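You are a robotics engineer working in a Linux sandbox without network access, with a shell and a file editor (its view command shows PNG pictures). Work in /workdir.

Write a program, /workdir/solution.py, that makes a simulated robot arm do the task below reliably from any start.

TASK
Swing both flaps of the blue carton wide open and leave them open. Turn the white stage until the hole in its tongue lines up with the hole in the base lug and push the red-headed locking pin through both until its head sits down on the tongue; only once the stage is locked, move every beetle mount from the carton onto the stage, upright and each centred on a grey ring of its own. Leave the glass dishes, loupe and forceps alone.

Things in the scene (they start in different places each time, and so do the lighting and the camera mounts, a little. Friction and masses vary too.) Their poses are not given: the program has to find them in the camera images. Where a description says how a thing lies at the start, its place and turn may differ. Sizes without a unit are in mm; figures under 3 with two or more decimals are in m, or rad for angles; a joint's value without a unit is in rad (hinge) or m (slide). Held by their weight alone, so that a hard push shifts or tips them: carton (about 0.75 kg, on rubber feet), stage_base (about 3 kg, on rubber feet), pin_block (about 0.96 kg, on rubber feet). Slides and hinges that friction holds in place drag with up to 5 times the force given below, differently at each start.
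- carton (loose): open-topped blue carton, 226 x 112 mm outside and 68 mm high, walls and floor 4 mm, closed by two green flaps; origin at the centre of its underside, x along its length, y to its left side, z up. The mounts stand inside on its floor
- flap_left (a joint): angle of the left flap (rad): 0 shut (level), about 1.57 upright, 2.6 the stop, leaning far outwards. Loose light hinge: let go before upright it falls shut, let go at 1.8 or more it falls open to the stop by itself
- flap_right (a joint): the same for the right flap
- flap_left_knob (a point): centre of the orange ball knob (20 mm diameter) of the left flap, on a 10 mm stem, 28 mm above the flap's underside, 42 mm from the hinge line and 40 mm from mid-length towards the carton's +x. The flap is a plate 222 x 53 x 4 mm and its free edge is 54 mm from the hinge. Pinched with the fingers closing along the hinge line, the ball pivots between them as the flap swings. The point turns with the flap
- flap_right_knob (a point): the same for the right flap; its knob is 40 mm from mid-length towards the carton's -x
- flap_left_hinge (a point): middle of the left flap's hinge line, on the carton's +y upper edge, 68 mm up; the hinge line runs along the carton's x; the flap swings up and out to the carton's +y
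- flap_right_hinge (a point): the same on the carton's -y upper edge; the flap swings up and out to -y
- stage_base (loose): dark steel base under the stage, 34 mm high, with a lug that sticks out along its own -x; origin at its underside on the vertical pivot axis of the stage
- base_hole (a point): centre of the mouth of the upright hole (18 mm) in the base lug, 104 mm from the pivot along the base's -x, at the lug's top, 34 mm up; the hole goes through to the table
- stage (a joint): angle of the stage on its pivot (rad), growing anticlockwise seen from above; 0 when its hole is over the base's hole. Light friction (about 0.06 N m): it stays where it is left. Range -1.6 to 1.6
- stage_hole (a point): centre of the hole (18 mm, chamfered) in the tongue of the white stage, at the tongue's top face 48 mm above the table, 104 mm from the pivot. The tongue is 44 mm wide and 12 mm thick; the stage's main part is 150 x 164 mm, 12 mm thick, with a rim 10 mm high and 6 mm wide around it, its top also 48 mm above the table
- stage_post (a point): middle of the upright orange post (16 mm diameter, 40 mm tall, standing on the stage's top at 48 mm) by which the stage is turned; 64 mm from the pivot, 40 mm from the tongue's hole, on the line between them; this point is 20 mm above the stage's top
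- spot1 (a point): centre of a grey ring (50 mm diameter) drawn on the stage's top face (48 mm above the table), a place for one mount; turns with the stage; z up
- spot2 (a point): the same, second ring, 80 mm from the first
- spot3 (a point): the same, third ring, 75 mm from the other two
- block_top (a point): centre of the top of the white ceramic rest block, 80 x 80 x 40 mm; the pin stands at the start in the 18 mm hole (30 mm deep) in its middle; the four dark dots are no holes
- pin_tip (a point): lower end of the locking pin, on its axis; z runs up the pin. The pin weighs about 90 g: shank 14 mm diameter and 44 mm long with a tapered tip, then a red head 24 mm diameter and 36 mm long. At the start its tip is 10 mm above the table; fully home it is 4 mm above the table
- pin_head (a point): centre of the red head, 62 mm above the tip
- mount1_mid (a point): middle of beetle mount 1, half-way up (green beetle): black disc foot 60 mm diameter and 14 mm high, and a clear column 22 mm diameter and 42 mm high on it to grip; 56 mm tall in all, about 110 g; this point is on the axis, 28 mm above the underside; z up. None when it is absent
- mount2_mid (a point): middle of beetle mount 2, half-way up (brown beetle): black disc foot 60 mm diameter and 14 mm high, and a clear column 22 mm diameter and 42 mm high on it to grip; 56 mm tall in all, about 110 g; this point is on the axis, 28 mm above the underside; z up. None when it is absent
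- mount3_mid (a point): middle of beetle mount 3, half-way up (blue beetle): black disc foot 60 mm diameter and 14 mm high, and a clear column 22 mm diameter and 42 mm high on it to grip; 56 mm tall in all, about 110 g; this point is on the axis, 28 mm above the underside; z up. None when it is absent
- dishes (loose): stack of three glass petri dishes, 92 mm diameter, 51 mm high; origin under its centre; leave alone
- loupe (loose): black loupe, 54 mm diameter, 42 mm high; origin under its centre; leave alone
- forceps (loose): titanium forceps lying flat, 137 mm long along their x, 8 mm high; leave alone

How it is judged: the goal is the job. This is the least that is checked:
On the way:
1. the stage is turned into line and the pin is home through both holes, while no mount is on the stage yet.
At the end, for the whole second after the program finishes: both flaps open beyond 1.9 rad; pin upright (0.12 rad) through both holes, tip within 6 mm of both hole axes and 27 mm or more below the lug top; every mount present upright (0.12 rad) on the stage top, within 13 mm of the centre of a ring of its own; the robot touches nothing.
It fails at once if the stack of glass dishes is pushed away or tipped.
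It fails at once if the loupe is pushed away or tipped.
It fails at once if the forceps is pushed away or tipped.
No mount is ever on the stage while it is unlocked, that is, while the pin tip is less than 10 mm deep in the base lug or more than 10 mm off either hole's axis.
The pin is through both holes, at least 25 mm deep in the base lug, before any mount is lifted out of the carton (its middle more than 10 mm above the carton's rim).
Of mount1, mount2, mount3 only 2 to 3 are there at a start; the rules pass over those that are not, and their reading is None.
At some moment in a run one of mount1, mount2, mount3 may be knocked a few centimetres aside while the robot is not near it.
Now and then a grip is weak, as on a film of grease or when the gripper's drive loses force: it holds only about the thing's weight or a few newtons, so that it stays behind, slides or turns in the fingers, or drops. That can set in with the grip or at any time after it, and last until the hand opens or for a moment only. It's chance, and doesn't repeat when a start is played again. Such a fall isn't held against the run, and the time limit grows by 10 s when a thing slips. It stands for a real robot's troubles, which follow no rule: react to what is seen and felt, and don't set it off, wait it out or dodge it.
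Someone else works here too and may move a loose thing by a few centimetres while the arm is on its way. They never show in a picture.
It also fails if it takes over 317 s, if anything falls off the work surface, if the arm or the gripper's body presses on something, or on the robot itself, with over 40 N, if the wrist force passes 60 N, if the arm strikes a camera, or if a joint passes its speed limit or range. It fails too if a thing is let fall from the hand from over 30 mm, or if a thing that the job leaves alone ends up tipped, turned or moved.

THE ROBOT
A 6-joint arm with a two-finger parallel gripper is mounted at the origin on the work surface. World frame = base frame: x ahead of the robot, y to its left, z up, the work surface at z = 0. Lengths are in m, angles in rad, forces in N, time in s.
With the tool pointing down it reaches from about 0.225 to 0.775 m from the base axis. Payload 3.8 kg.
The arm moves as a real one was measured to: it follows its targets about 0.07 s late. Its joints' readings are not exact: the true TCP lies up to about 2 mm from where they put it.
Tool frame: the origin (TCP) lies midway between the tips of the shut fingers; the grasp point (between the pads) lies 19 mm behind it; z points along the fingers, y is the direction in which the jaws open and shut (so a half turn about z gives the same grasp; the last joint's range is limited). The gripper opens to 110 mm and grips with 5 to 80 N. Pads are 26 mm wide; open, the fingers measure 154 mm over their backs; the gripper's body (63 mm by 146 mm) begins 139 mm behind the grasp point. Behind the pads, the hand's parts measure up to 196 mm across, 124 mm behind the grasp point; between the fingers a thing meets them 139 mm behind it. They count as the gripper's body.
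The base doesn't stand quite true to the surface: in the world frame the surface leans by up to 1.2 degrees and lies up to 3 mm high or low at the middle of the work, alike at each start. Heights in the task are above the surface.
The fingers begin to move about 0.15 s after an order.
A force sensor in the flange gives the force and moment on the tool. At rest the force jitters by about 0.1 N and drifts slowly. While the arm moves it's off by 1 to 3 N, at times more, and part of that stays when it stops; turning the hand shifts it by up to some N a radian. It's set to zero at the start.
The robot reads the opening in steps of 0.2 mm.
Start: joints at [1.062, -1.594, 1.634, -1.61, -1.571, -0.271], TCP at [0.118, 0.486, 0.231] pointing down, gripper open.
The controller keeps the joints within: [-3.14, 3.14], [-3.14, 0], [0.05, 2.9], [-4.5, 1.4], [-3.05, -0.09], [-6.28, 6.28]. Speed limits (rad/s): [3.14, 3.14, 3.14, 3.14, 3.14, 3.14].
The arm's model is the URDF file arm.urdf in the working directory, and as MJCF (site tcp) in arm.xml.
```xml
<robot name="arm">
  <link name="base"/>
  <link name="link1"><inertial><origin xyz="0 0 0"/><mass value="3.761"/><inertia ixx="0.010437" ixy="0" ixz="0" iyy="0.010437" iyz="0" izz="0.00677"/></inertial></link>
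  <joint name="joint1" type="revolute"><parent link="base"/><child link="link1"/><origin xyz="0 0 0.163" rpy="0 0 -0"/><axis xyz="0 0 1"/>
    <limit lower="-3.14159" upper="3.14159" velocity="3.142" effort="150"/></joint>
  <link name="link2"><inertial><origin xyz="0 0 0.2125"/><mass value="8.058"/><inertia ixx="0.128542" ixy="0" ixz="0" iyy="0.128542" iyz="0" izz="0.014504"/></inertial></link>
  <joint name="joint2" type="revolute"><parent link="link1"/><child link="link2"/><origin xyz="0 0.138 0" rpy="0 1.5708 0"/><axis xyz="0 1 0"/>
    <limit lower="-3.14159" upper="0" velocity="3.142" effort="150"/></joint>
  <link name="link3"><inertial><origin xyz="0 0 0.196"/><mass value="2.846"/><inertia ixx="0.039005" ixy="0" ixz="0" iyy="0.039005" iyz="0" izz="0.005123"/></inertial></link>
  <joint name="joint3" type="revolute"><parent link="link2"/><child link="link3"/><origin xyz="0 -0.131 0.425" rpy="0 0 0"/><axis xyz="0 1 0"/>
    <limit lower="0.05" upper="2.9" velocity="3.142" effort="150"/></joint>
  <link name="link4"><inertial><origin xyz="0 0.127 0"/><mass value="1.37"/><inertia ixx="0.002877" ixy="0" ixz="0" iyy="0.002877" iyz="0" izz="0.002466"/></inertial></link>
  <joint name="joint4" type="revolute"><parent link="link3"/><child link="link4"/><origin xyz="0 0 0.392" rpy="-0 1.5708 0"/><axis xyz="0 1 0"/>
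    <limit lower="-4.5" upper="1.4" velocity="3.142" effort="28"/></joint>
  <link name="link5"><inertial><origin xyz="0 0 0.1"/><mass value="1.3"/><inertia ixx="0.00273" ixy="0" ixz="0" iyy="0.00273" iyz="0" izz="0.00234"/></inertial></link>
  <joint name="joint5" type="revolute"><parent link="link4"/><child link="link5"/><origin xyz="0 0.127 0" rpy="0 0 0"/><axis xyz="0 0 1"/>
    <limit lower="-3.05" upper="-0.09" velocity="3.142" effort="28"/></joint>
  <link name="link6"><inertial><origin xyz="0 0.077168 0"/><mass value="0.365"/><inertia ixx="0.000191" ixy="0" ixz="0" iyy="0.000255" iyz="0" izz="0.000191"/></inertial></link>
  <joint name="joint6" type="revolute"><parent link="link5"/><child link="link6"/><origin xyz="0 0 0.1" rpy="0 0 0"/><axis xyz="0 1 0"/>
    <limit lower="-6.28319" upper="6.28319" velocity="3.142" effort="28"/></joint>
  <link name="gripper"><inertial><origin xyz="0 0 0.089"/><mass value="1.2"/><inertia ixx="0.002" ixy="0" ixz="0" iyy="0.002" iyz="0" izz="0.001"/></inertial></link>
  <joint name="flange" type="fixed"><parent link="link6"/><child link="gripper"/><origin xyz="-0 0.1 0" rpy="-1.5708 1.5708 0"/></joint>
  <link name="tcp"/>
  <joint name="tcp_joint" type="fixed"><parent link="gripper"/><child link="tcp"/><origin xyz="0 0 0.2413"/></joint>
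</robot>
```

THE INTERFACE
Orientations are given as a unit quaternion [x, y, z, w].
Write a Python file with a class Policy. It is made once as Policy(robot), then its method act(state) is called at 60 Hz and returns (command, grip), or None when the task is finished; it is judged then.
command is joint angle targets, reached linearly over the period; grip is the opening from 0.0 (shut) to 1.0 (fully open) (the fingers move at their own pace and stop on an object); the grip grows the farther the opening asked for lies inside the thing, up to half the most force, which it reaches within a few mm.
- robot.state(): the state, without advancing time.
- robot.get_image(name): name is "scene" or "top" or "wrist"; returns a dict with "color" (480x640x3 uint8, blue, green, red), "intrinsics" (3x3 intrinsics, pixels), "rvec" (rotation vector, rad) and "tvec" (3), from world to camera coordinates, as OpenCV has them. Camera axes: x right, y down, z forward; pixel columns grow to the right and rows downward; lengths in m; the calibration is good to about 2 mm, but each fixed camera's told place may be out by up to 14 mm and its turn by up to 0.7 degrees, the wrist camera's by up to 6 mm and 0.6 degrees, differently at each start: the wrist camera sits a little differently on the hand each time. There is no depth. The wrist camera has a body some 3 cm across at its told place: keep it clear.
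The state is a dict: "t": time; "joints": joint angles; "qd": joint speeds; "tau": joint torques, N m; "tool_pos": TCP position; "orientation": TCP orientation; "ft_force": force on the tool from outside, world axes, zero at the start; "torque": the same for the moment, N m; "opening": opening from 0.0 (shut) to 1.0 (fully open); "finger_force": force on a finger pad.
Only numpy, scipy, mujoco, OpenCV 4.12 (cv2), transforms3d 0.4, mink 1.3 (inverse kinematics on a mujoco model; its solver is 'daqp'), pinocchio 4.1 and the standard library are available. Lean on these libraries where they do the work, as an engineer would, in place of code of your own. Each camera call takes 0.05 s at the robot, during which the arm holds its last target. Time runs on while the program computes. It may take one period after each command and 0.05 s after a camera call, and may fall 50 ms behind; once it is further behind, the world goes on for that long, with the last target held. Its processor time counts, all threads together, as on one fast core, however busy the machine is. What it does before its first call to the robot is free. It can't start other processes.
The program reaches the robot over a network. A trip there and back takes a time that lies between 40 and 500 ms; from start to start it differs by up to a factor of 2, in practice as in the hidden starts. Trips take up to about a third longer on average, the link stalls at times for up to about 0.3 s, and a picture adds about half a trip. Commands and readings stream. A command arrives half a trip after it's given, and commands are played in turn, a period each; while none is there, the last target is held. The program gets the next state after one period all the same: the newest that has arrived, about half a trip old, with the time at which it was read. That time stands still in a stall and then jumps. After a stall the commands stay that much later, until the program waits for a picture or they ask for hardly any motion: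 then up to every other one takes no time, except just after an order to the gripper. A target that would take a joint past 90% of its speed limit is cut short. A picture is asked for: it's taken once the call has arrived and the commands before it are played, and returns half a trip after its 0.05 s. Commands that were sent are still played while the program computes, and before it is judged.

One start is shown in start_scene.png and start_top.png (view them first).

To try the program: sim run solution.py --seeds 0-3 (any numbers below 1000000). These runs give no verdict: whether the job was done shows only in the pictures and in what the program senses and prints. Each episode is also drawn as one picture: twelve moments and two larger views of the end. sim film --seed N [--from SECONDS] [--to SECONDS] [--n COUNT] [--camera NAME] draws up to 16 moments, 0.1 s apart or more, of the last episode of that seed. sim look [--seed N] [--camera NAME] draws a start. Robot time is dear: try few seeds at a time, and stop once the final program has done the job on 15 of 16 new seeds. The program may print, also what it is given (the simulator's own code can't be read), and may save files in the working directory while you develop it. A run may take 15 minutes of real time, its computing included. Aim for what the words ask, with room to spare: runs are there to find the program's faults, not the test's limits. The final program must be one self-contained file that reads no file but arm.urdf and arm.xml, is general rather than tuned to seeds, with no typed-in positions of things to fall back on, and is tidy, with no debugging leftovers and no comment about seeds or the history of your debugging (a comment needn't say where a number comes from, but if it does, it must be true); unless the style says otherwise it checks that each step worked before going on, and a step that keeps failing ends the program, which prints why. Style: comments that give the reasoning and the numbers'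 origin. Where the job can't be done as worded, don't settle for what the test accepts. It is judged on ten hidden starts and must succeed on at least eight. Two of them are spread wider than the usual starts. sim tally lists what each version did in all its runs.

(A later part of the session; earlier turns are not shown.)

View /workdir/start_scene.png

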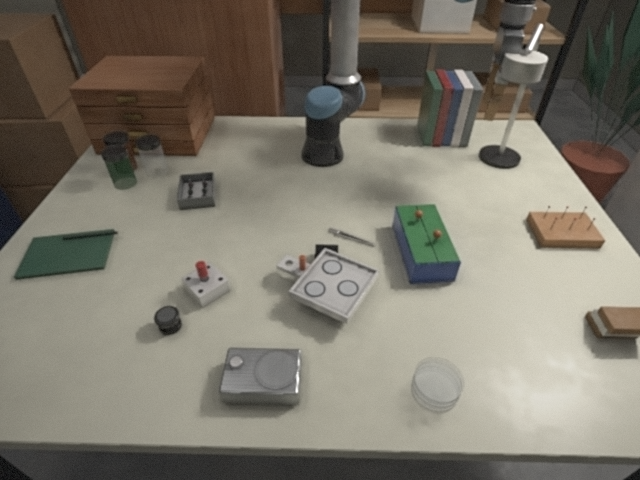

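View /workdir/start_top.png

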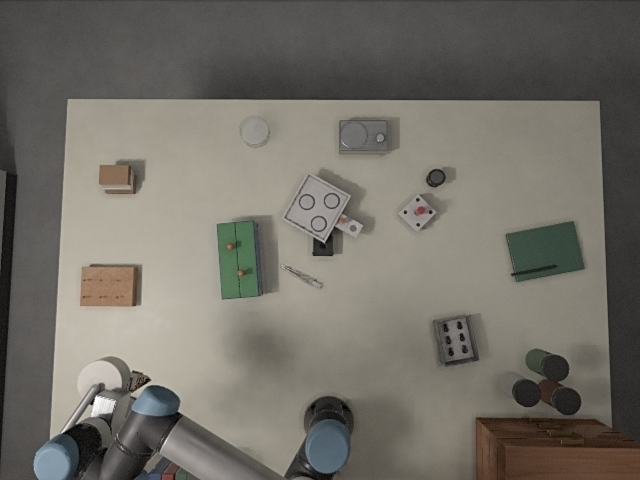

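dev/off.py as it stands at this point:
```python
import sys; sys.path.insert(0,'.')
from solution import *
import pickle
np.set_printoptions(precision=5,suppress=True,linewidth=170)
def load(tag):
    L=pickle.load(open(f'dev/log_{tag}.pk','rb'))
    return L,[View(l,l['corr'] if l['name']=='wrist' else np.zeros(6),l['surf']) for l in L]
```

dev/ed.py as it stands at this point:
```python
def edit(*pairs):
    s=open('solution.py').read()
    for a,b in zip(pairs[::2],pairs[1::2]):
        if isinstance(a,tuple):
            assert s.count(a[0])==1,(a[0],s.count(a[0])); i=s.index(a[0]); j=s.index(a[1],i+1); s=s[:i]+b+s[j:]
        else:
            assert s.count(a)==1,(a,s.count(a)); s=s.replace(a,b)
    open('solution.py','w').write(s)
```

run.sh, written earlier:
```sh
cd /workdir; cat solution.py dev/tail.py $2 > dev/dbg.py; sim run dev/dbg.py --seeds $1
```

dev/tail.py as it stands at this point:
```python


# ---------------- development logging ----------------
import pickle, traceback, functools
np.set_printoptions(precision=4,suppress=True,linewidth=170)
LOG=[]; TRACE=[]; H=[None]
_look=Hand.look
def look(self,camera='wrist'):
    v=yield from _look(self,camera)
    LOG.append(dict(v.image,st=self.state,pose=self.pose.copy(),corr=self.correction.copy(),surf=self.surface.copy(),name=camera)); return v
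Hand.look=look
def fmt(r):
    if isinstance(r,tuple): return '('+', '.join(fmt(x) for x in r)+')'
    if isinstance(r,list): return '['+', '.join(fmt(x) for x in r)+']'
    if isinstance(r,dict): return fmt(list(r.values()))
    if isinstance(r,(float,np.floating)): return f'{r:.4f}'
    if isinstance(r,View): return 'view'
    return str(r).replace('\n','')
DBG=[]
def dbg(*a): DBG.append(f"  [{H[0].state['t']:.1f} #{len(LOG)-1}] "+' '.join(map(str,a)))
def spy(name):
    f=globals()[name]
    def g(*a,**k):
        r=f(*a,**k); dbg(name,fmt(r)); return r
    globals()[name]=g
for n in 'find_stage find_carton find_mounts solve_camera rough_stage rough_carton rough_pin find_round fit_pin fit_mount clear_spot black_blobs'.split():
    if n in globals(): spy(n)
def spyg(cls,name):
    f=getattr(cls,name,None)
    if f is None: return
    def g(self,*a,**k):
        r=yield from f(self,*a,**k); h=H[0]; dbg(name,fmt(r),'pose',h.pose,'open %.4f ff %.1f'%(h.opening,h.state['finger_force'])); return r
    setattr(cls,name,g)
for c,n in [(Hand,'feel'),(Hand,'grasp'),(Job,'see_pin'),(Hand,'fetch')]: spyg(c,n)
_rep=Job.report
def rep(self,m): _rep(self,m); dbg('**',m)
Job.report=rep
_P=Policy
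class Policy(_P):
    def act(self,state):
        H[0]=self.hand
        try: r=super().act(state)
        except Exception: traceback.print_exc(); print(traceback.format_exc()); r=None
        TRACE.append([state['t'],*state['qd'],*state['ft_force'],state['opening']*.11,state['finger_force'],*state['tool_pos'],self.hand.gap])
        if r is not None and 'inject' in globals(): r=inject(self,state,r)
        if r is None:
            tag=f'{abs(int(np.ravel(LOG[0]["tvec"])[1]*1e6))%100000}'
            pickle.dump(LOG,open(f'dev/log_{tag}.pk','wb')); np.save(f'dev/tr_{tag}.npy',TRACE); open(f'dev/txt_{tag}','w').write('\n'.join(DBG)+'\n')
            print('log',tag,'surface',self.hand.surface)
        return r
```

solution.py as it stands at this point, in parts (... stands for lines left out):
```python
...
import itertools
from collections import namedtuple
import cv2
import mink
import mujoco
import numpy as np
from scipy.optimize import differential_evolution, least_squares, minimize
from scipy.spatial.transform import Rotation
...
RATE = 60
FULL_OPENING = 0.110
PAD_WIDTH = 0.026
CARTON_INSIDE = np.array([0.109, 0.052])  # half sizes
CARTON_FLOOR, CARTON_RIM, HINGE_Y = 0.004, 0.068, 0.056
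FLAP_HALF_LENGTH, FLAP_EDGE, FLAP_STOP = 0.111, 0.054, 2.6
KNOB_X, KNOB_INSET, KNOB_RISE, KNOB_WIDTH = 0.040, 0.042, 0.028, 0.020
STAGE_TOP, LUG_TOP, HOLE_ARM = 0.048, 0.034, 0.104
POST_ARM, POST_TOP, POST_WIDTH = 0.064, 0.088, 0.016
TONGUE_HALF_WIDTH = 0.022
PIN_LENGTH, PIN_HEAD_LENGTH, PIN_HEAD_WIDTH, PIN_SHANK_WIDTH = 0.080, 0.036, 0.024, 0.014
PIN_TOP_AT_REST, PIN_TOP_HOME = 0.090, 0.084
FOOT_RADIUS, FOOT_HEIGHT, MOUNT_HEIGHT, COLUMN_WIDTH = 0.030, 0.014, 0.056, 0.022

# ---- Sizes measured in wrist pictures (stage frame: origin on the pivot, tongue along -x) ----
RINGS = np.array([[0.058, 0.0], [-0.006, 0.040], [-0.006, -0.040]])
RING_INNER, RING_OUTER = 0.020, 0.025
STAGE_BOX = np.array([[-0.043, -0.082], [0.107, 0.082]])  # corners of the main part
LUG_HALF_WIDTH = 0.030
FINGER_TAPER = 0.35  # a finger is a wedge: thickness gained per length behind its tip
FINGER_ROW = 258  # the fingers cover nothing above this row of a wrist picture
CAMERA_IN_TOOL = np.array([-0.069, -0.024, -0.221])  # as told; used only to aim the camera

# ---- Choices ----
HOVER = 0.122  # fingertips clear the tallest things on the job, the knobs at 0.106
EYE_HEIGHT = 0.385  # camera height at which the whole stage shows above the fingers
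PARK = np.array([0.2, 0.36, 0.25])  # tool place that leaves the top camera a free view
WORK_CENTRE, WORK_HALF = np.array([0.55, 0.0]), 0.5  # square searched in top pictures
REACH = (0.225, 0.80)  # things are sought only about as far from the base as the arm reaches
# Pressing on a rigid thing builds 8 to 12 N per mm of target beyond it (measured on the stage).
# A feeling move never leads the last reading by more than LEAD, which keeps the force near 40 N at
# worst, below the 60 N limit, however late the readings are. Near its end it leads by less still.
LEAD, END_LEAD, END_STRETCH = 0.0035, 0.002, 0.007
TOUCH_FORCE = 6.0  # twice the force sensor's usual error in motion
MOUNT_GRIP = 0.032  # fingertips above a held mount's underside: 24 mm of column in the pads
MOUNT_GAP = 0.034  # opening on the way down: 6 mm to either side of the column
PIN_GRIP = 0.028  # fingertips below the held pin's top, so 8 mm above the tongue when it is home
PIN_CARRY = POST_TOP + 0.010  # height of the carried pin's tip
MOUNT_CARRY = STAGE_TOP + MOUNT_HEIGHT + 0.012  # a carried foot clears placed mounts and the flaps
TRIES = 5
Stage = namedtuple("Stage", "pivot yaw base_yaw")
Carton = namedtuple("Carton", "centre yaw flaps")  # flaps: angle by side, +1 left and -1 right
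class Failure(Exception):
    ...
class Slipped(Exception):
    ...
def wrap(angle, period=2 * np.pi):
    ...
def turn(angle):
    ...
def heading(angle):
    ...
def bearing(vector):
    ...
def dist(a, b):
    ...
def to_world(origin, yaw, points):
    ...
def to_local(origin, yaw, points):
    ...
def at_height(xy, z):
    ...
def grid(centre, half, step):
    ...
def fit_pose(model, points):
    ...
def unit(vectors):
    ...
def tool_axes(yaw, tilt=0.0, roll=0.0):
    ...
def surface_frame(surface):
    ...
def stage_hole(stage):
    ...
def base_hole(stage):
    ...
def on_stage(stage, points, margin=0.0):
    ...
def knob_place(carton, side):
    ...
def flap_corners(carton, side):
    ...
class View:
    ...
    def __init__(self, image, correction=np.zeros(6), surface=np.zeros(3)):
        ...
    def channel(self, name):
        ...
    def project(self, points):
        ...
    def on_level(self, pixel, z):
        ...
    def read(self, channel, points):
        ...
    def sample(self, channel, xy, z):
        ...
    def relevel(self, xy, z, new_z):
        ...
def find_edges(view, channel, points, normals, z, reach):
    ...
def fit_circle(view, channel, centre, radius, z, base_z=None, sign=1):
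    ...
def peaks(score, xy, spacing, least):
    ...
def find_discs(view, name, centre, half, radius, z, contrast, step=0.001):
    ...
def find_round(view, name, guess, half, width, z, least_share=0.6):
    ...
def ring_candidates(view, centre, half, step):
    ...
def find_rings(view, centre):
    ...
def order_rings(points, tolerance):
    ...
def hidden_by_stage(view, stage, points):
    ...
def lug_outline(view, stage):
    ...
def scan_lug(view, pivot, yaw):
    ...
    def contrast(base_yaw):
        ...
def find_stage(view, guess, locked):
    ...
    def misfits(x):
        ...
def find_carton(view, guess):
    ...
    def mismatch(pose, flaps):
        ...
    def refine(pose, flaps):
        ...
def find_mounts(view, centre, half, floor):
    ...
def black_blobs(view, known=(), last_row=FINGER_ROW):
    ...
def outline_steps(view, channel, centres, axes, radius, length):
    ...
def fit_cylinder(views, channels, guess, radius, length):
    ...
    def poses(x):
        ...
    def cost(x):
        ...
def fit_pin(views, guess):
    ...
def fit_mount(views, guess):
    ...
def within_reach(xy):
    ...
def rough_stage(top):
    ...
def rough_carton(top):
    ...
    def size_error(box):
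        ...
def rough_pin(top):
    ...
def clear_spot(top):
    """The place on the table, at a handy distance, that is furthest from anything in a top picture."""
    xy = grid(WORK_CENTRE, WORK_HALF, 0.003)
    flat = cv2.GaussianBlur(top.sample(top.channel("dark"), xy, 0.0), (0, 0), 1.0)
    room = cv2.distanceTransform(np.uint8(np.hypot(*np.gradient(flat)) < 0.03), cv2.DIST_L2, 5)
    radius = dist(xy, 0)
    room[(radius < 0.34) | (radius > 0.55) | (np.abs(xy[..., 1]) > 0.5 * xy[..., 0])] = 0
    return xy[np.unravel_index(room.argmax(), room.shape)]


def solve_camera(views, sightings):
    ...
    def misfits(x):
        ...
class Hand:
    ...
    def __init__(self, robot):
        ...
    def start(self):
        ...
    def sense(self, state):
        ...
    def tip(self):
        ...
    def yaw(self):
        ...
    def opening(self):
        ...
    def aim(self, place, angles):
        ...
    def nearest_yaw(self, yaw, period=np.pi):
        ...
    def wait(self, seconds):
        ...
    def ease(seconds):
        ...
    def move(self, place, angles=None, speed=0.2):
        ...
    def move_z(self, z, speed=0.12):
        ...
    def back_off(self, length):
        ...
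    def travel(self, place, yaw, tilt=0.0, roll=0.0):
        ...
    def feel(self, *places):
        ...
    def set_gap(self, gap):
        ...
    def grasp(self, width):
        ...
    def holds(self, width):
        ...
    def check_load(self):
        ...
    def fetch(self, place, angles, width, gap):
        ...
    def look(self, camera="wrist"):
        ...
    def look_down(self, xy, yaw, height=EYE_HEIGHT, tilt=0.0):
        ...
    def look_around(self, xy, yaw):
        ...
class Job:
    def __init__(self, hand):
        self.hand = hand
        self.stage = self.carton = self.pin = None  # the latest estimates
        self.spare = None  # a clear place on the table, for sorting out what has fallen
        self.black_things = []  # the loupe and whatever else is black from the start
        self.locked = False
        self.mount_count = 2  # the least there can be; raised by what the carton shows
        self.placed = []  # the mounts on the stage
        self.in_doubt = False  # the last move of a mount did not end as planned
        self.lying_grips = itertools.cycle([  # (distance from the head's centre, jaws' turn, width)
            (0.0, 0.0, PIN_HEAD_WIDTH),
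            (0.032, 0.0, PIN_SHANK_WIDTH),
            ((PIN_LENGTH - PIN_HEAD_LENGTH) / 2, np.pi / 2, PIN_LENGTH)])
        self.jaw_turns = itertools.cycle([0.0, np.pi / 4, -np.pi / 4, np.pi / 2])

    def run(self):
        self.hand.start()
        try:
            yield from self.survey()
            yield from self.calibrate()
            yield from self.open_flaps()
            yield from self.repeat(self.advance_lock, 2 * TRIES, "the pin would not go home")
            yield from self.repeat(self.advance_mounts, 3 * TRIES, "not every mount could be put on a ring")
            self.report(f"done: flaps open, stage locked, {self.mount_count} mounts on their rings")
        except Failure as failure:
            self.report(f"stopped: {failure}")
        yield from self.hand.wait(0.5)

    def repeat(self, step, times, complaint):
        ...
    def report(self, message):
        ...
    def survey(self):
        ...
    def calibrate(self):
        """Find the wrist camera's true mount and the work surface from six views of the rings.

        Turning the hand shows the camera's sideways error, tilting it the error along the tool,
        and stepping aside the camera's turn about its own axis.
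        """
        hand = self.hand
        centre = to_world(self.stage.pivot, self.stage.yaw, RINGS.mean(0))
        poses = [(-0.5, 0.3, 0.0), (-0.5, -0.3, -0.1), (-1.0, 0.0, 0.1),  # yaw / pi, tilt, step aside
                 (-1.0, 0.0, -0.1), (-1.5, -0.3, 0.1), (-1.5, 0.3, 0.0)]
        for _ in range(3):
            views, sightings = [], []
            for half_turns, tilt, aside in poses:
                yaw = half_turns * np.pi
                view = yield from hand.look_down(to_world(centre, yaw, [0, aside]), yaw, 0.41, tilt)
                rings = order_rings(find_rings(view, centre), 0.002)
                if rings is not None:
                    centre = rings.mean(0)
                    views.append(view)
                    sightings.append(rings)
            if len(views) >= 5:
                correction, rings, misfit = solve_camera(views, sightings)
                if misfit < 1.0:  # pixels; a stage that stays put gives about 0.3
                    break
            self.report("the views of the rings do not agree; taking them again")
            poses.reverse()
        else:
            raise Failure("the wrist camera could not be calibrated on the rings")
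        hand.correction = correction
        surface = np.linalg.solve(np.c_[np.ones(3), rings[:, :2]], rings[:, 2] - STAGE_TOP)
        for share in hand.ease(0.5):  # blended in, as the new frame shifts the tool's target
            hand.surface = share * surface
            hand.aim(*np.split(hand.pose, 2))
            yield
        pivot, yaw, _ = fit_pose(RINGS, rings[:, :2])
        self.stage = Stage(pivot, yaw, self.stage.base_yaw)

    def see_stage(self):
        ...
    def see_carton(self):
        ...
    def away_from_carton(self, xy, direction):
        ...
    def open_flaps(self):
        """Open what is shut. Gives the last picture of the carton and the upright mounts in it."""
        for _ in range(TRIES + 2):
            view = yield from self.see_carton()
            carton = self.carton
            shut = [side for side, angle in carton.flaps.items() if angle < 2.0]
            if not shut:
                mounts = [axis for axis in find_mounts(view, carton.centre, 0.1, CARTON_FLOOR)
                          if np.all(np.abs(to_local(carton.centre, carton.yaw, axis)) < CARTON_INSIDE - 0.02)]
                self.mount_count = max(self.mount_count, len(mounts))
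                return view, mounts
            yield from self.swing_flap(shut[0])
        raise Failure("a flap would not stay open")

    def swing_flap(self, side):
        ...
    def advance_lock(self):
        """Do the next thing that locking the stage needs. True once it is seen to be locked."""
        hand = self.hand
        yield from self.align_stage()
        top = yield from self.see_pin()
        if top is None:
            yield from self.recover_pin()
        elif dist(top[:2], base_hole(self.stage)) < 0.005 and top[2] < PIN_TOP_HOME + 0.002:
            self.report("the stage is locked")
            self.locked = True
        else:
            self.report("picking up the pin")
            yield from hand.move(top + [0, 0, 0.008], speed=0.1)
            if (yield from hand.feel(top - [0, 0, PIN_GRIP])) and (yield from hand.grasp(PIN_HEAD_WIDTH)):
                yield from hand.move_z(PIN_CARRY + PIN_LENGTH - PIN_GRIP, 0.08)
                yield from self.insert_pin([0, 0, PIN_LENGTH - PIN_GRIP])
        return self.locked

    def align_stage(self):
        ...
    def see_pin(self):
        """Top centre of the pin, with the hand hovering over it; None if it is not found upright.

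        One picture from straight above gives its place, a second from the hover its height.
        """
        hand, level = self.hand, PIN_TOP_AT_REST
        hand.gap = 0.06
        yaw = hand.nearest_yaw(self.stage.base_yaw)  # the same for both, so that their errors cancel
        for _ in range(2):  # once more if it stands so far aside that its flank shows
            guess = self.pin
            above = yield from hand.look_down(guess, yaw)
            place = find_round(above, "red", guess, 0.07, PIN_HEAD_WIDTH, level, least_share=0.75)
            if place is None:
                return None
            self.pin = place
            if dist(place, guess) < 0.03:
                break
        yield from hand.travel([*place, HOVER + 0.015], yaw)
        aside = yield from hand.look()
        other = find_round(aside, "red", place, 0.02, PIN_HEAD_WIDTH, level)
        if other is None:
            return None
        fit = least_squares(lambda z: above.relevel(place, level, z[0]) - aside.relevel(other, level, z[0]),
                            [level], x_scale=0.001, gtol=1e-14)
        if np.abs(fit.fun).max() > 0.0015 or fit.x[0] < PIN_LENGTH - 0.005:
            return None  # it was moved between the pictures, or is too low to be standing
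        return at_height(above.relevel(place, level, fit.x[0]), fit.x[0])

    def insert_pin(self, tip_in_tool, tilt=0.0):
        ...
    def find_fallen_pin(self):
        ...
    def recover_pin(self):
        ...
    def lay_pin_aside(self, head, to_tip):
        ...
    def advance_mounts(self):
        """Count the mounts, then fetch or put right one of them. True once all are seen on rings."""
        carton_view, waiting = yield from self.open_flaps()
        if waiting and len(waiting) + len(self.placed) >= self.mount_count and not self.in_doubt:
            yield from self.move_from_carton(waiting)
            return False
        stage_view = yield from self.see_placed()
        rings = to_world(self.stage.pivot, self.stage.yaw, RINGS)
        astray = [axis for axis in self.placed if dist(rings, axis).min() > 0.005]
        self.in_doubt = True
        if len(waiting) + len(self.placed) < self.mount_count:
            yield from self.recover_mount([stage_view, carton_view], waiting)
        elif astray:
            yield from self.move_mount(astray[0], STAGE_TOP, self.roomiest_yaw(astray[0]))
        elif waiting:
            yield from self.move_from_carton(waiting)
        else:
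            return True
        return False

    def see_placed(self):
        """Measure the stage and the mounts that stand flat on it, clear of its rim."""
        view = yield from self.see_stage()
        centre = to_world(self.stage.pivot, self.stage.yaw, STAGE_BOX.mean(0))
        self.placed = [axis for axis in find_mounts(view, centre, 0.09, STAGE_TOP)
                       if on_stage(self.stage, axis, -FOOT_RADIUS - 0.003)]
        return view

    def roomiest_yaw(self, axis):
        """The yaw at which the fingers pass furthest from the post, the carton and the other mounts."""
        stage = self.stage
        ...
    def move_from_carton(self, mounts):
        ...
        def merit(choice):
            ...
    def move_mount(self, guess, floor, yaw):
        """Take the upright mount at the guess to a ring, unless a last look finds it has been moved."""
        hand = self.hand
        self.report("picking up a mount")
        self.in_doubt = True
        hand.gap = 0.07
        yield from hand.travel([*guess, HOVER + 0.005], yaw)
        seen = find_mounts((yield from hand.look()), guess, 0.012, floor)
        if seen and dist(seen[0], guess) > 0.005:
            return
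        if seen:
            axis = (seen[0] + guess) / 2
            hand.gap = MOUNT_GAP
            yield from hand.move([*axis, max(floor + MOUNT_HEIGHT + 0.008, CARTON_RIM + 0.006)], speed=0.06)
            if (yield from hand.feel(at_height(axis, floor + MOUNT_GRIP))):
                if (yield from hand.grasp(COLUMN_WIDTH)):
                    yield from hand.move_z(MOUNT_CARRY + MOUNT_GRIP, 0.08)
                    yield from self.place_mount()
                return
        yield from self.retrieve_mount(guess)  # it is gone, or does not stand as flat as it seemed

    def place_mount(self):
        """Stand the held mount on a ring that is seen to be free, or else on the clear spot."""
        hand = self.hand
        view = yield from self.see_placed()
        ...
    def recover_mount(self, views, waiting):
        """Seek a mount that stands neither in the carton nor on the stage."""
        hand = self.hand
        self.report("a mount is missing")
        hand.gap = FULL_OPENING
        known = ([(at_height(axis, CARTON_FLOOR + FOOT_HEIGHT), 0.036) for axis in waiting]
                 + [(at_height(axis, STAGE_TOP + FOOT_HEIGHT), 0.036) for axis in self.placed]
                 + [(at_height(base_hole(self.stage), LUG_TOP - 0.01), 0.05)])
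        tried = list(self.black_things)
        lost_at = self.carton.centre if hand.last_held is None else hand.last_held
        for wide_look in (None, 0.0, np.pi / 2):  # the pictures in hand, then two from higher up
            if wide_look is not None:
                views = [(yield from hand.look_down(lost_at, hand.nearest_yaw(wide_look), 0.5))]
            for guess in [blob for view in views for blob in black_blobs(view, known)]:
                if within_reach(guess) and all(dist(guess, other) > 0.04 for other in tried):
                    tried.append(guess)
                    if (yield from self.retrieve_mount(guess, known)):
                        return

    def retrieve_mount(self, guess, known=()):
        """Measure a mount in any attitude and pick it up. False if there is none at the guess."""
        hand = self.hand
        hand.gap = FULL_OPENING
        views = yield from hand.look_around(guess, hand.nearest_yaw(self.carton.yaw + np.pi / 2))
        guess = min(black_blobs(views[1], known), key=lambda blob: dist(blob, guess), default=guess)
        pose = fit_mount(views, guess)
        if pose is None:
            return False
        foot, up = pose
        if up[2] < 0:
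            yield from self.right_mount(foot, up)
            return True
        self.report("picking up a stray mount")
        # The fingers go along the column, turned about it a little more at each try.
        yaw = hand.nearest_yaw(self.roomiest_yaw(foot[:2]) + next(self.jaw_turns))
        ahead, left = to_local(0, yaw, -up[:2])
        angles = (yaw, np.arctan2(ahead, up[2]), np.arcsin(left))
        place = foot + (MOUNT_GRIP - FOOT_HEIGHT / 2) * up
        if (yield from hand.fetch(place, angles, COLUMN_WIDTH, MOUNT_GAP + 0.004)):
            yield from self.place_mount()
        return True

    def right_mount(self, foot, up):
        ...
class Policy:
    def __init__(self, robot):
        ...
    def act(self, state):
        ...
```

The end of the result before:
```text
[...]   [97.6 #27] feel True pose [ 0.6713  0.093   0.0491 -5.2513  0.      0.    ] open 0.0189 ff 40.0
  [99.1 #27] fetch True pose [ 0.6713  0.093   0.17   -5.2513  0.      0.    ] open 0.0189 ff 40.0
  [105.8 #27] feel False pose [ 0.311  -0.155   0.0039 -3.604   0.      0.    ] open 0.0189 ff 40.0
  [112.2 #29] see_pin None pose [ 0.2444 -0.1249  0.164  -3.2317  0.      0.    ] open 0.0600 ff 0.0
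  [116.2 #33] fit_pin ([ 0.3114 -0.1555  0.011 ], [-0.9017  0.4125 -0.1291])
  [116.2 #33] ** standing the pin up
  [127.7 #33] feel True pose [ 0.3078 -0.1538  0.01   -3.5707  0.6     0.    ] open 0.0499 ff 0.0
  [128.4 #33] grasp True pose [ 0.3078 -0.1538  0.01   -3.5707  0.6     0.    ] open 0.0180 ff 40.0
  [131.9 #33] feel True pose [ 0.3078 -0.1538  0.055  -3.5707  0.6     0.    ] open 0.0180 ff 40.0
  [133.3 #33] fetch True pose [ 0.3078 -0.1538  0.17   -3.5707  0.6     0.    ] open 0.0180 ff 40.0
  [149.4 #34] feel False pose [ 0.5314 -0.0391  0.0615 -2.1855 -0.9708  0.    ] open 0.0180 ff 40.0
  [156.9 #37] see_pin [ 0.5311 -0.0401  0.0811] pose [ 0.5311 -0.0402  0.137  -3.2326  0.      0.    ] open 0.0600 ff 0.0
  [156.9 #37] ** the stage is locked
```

```bash
cd /workdir; cat > dev/t9.py <<'E'
from off import *
import solution as S, re, glob
for tag in (75923,97172,67606,82712,74406,88284,84945,84214):
    L,V=load(tag); txt=open(f'dev/txt_{tag}').read(); out=[]; car=[]
    for m in re.finditer(r'#(\d+)\] find_mounts \[(.+)\]',txt):
        i=int(m[1]); v=V[i]
        for a in re.findall(r'\[([^\[\]]+)\]',m[2]):
            a=np.array(a.split(),float); c=a[1]>.12
            s=fit_circle(v,v.channel('not blue' if c else 'dark'),a,.03,.018 if c else .062,.004 if c else .048)[1]
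            (car if c else out).append(round(s,2))
    print(tag,'stage',np.array(out),'carton min',min(car))
    for m in re.finditer(r'#(\d+)\] see_pin \[(.+?)\]',txt):
        i=int(m[1]); p=np.array(m[2].split(),float); a,b=V[i-1],V[i]; res=[]
        for mode in (0,1,2):
            pl=[]
            for v in (a,b):
                z=.09 if p[2]>.085 else .084
                ch=v.channel('red')
                if mode==1: ch=np.maximum(ch,0.55*np.percentile(v.sample(ch,grid(p[:2],.005,.001),z),50))
                if mode==2:
                    c=v.image['color'].astype('f4'); ch=-c[...,1]
                pl.append(fit_circle(v,ch,p[:2],.012,z))
            f=least_squares(lambda q:a.relevel(pl[0][0],z,q[0])-b.relevel(pl[1][0],z,q[0]),[z],x_scale=.001,gtol=1e-14)
            res.append((round(1e3*(f.x[0]-z),1),round(pl[0][1],2),round(pl[1][1],2)))
        print('   ',z,np.array(res).ravel())
E
python3 dev/t9.py
```

```text
75923 stage [0.97 0.85 0.92] carton min 0.68
    0.09 [-0.6  1.   1.  -1.3  1.   1.  -0.8  1.   1. ]
    0.084 [-3.5   1.    0.99 -4.2   1.    1.   -3.5   0.96  0.94]
97172 stage [0.99 1.   0.54 1.   0.92] carton min 0.65
    0.09 [-2.8  1.   1.  -3.1  1.   1.  -2.5  1.   1. ]
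    0.084 [-2.5  1.   1.  -2.6  1.   1.  -2.5  1.   1. ]
67606 stage [0.99 0.96 0.76] carton min 0.74
    0.09 [-1.2   1.    1.   -1.5   1.    0.99 -1.    1.    1.  ]
    0.084 [-3.1   1.    0.99 -3.5   1.    1.   -3.    0.81  0.94]
82712 stage [0.62 0.86 0.62 0.88 0.9  0.86 0.78 0.94 0.88 0.93 0.88 0.86] carton min 0.74
    0.09 [-2.3   1.    0.97 -2.6   1.    1.   -2.4   1.    0.94]
    0.084 [-3.4   1.    1.   -4.1   1.    1.   -3.4   0.89  0.96]
74406 stage [0.9  0.92 0.92 0.94 0.93 0.9 ] carton min 0.74
    0.09 [-2.4  1.   1.  -3.1  1.   1.  -2.3  1.   1. ]
    0.084 [-2.6   1.    0.99 -2.9   1.    1.   -2.5   1.    1.  ]
88284 stage [1.   1.   0.92 1.   0.92 0.89] carton min 0.64
    0.09 [-1.6   1.    0.97 -1.9   1.    1.   -1.4   1.    0.94]
    0.084 [-3.2  1.   1.  -3.8  1.   1.  -2.9  1.   1. ]
84945 stage [0.78 0.94 0.75] carton min 0.79
    0.09 [-2.4   1.    1.   -2.7   1.    1.   -2.3   1.    0.99]
    0.084 [-2.7   1.    0.94 -3.1   1.    0.96 -2.8   0.9   0.89]
84214 stage [0.94 0.88 0.88 0.94 0.9  0.82] carton min 0.72
    0.09 [-2.7   1.    1.   -2.8   1.    1.   -2.6   1.    0.97]
    0.09 [-2.8   1.    1.   -3.1   1.    1.   -2.6   0.94  0.97]
    0.084 [-2.8   1.    1.   -3.3   1.    1.   -2.8   1.    0.99]
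```

```bash
cd /workdir; cat > dev/t10.py <<'E'
from off import *
import re
cases=[]
for tag in (75923,97172,67606,82712,74406,88284,84945,84214):
    L,V=load(tag); txt=open(f'dev/txt_{tag}').read()
    last=[np.array(a.split(),float) for a in re.findall(r'\[([^\[\]]+)\]',re.findall(r'find_mounts \[(.+)\]',txt)[-1])]
    if tag==97172: last.append(np.array([.6652,-.0362]))
    for m in re.finditer(r'#(\d+)\] find_mounts \[(.+)\]',txt):
        for a in re.findall(r'\[([^\[\]]+)\]',m[2]):
            a=np.array(a.split(),float)
            if a[1]<.12: cases.append((V[int(m[1])],min(last,key=lambda b:dist(a,b))))
def clipdark(v,a):
    d=v.channel('dark'); return np.maximum(d,np.percentile(d,25)+a)
for name,ch in [('dark',lambda v:v.channel('dark')),('black',lambda v:v.channel('black')),('c4',lambda v:clipdark(v,.4)),('c55',lambda v:clipdark(v,.55)),('inv',lambda v:np.exp(v.channel('dark'))*400)]:
  for bz in (.048,None):
    r=[fit_circle(v,ch(v).astype('f4'),a,.03,.062,bz) for v,a in cases]
    s=np.sort([x[1] for x in r]); print(name,bz,s[:6].round(2),np.median(s).round(2),max(dist(x[0],c[1]) for x,c in zip(r,cases)).round(4))
E
python3 dev/t10.py
```

```text
dark 0.048 [0.29 0.35 0.35 0.35 0.75 0.76] 0.91 0.004
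dark None [0.33 0.33 0.38 0.39 0.81 0.81] 0.92 0.0045
black 0.048 [0.1  0.12 0.17 0.24 0.53 0.56] 0.81 0.0033
black None [0.1  0.14 0.15 0.32 0.5  0.57] 0.82 0.0043
c4 0.048 [0.17 0.17 0.18 0.4  0.74 0.78] 0.9 0.0049
c4 None [0.19 0.19 0.22 0.35 0.81 0.82] 0.92 0.0041
c55 0.048 [0.17 0.18 0.19 0.29 0.76 0.78] 0.9 0.0051
c55 None [0.19 0.29 0.36 0.4  0.79 0.81] 0.92 0.0067
inv 0.048 [0.21 0.26 0.35 0.38 0.74 0.78] 0.89 0.0051
inv None [0.35 0.35 0.36 0.39 0.81 0.82] 0.92 0.0065
```

```bash
cd /workdir; cat > dev/e7.py <<'E'
from ed import edit
edit('FINGER_TAPER = 0.35','PIN_TOP_BIAS = 0.0025  # two pictures put the pin\'s top this much too low, at rest and at home alike\nFINGER_TAPER = 0.35',
'level, fit.x[0]), fit.x[0])','level, fit.x[0]), fit.x[0] + PIN_TOP_BIAS)',
'top[2] < PIN_TOP_HOME + 0.002','top[2] < PIN_TOP_HOME + 0.0025',
'PARK = np.array([0.2, 0.36, 0.25])','PARK = np.array([0.27, 0.29, 0.25])',
'(radius < 0.34)','(radius < 0.36)',
'self.advance_lock, 2 * TRIES','self.advance_lock, 2 * TRIES',
'self.mount_count = max(self.mount_count, len(mounts))','self.mount_count = min(max(self.mount_count, len(mounts)), len(RINGS))',
('        rings = to_world(self.stage.pivot, self.stage.yaw, RINGS)\n        astray','    def see_placed'),'''        self.in_doubt = True
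        if len(waiting) + len(self.placed) < self.mount_count:
            if (yield from self.recover_mount([stage_view, carton_view], waiting)):
                return False
        astray = [axis for axis in self.placed if not self.on_ring(axis)]
        if astray:
            yield from self.move_mount(astray[0], STAGE_TOP, self.roomiest_yaw(astray[0]))
        elif waiting:
            yield from self.move_from_carton(waiting)
        elif len(self.placed) >= self.mount_count:
            return True
        else:
            self.vain_searches += 1
            if self.vain_searches == 2:
                raise Failure("a mount is lost: it is not in the carton, on the stage or near where it fell")
        return False

    def on_ring(self, axis):
        """Centred well within the 13 mm allowed; further off, it could also crowd the next ring."""
        return dist(to_world(self.stage.pivot, self.stage.yaw, RINGS), axis).min() < 0.005

''',
'''        self.lying_grips =''','''        self.vain_searches = 0
        self.lying_grips =''',
('        """Seek a mount that','        hand = self.hand'),'''        """Seek a mount seen neither in the carton nor on the stage. True if one was found and handled."""
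''',
('        for wide_look in','    def retrieve_mount'),'''        # First the pictures in hand, then two from higher up, taken with the tool on the robot's side.
        for wide_yaw in (None, bearing(-lost_at), bearing(-lost_at) + np.pi / 2):
            if wide_yaw is not None:
                views = [(yield from hand.look_down(lost_at, hand.nearest_yaw(wide_yaw, 2 * np.pi), 0.5))]
            for guess in [blob for view in views for blob in black_blobs(view, known)]:
                if within_reach(guess) and all(dist(guess, other) > 0.04 for other in tried):
                    tried.append(guess)
                    if (yield from self.retrieve_mount(guess, known)):
                        return True
                    if len(waiting) + len(self.placed) >= self.mount_count:
                        return False
        return False

''',
'False if there is none at the guess."""','False if none at the guess needs that."""',
'''        foot, up = pose
''','''        foot, up = pose
        if up[2] == 1 and self.on_ring(foot[:2]):  # a shadow hid it from the single picture
            self.placed = [axis for axis in self.placed if dist(axis, foot[:2]) > FOOT_RADIUS] + [foot[:2]]
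            return False
''')
E
python3 dev/e7.py; time sh dev/run.sh 100-107 | grep -v -E "opening the|drawn"
```

```text
seed 100: ran (141.14 s, 7.97 s of it while the program computed)
  peaks (forces smoothed over 0.04 s; joint_speed as a share of its limit): {'wrist_N': 22.15, 'joint_speed': 0.63}; upsets: ['mount3 knocked at 7.6 s']
  printed:
    46 s: turning the stage by -0.950 rad
    62 s: picking up the pin
    83 s: the stage is locked
    85 s: picking up a mount
    102 s: picking up a mount
    119 s: picking up a mount
    139 s: done: flaps open, stage locked, 3 mounts on their rings
    log 75814 surface [-0.008   0.0117 -0.0027]
seed 101: ran (114.19 s, 5.76 s of it while the program computed)
  peaks (forces smoothed over 0.04 s; joint_speed as a share of its limit): {'wrist_N': 21.61, 'joint_speed': 0.65}; upsets: ['mount1 knocked at 28.5 s']
  printed:
    41 s: turning the stage by -1.178 rad
    57 s: picking up the pin
    78 s: the stage is locked
    80 s: picking up a mount
    95 s: picking up a mount
    112 s: done: flaps open, stage locked, 2 mounts on their rings
    log 62971 surface [-0.0078  0.0117 -0.0022]
seed 102: ran (122.75 s, 5.89 s of it while the program computed)
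  peaks (forces smoothed over 0.04 s; joint_speed as a share of its limit): {'wrist_N': 42.99, 'joint_speed': 0.57}; upsets: ['stage_base was moved 26 mm at 7.6 s', 'mount2 knocked at 10.1 s']
  printed:
    44 s: turning the stage by -1.196 rad
    61 s: picking up the pin
    83 s: the stage is locked
    85 s: picking up a mount
    102 s: picking up a mount
    120 s: done: flaps open, stage locked, 2 mounts on their rings
    log 98770 surface [-0.0084  0.012  -0.0033]
seed 103: ran (143.6 s, 7.38 s of it while the program computed)
  peaks (forces smoothed over 0.04 s; joint_speed as a share of its limit): {'wrist_N': 23.63, 'joint_speed': 0.58}; upsets: ['stage_base was moved 18 mm at 8.8 s', 'mount2 knocked at 21.9 s']
  printed:
    46 s: turning the stage by -0.960 rad
    61 s: picking up the pin
    82 s: the stage is locked
    85 s: picking up a mount
    102 s: picking up a mount
    119 s: picking up a mount
    141 s: done: flaps open, stage locked, 3 mounts on their rings
    log 60832 surface [-0.0083  0.0124 -0.0019]
seed 104: ran (123.47 s, 3.63 s of it while the program computed)
  peaks (forces smoothed over 0.04 s; joint_speed as a share of its limit): {'wrist_N': 24.5, 'joint_speed': 0.57}; upsets: ['mount2 knocked at 28.8 s']
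  printed:
    42 s: turning the stage by -0.916 rad
    59 s: picking up the pin
    83 s: the stage is locked
    85 s: picking up a mount
    101 s: picking up a mount
    121 s: done: flaps open, stage locked, 2 mounts on their rings
    log 63198 surface [-0.0083  0.0122 -0.0026]
seed 105: ran (154.19 s, 4.88 s of it while the program computed)
  peaks (forces smoothed over 0.04 s; joint_speed as a share of its limit): {'wrist_N': 18.65, 'joint_speed': 0.6}; upsets: ['stage_base was moved 29 mm at 9.6 s', 'mount2 knocked at 27.3 s']
  printed:
    19 s: the views of the rings do not agree; taking them again
    57 s: turning the stage by -0.887 rad
    72 s: picking up the pin
    84 s: picking up the pin
    107 s: the stage is locked
    109 s: picking up a mount
    129 s: picking up a mount
    152 s: done: flaps open, stage locked, 2 mounts on their rings
    log 94274 surface [-0.008   0.0121 -0.0023]
seed 106: ran (129.47 s, 3.4 s of it while the program computed)
  peaks (forces smoothed over 0.04 s; joint_speed as a share of its limit): {'wrist_N': 23.22, 'joint_speed': 0.6}; upsets: ['mount1 knocked at 42.3 s']
  printed:
    40 s: turning the stage by -0.656 rad
    55 s: picking up the pin
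    76 s: the stage is locked
    79 s: picking up a mount
    94 s: picking up a mount
    110 s: picking up a mount
    127 s: done: flaps open, stage locked, 3 mounts on their rings
    log 80252 surface [-0.0081  0.0119 -0.0027]
seed 107: ran (137.04 s, 4.97 s of it while the program computed)
  peaks (forces smoothed over 0.04 s; joint_speed as a share of its limit): {'wrist_N': 19.2, 'joint_speed': 0.64}; upsets: ['mount2 knocked at 48.1 s']
  printed:
    43 s: turning the stage by -0.533 rad
    59 s: picking up the pin
    80 s: the stage is locked
    83 s: picking up a mount
    98 s: picking up a mount
    115 s: picking up a mount
    135 s: done: flaps open, stage locked, 3 mounts on their rings
    log 66740 surface [-0.0081  0.0116 -0.0029]
8 run

real	7m49.755s
user	0m0.051s
sys	0m0.008s
```

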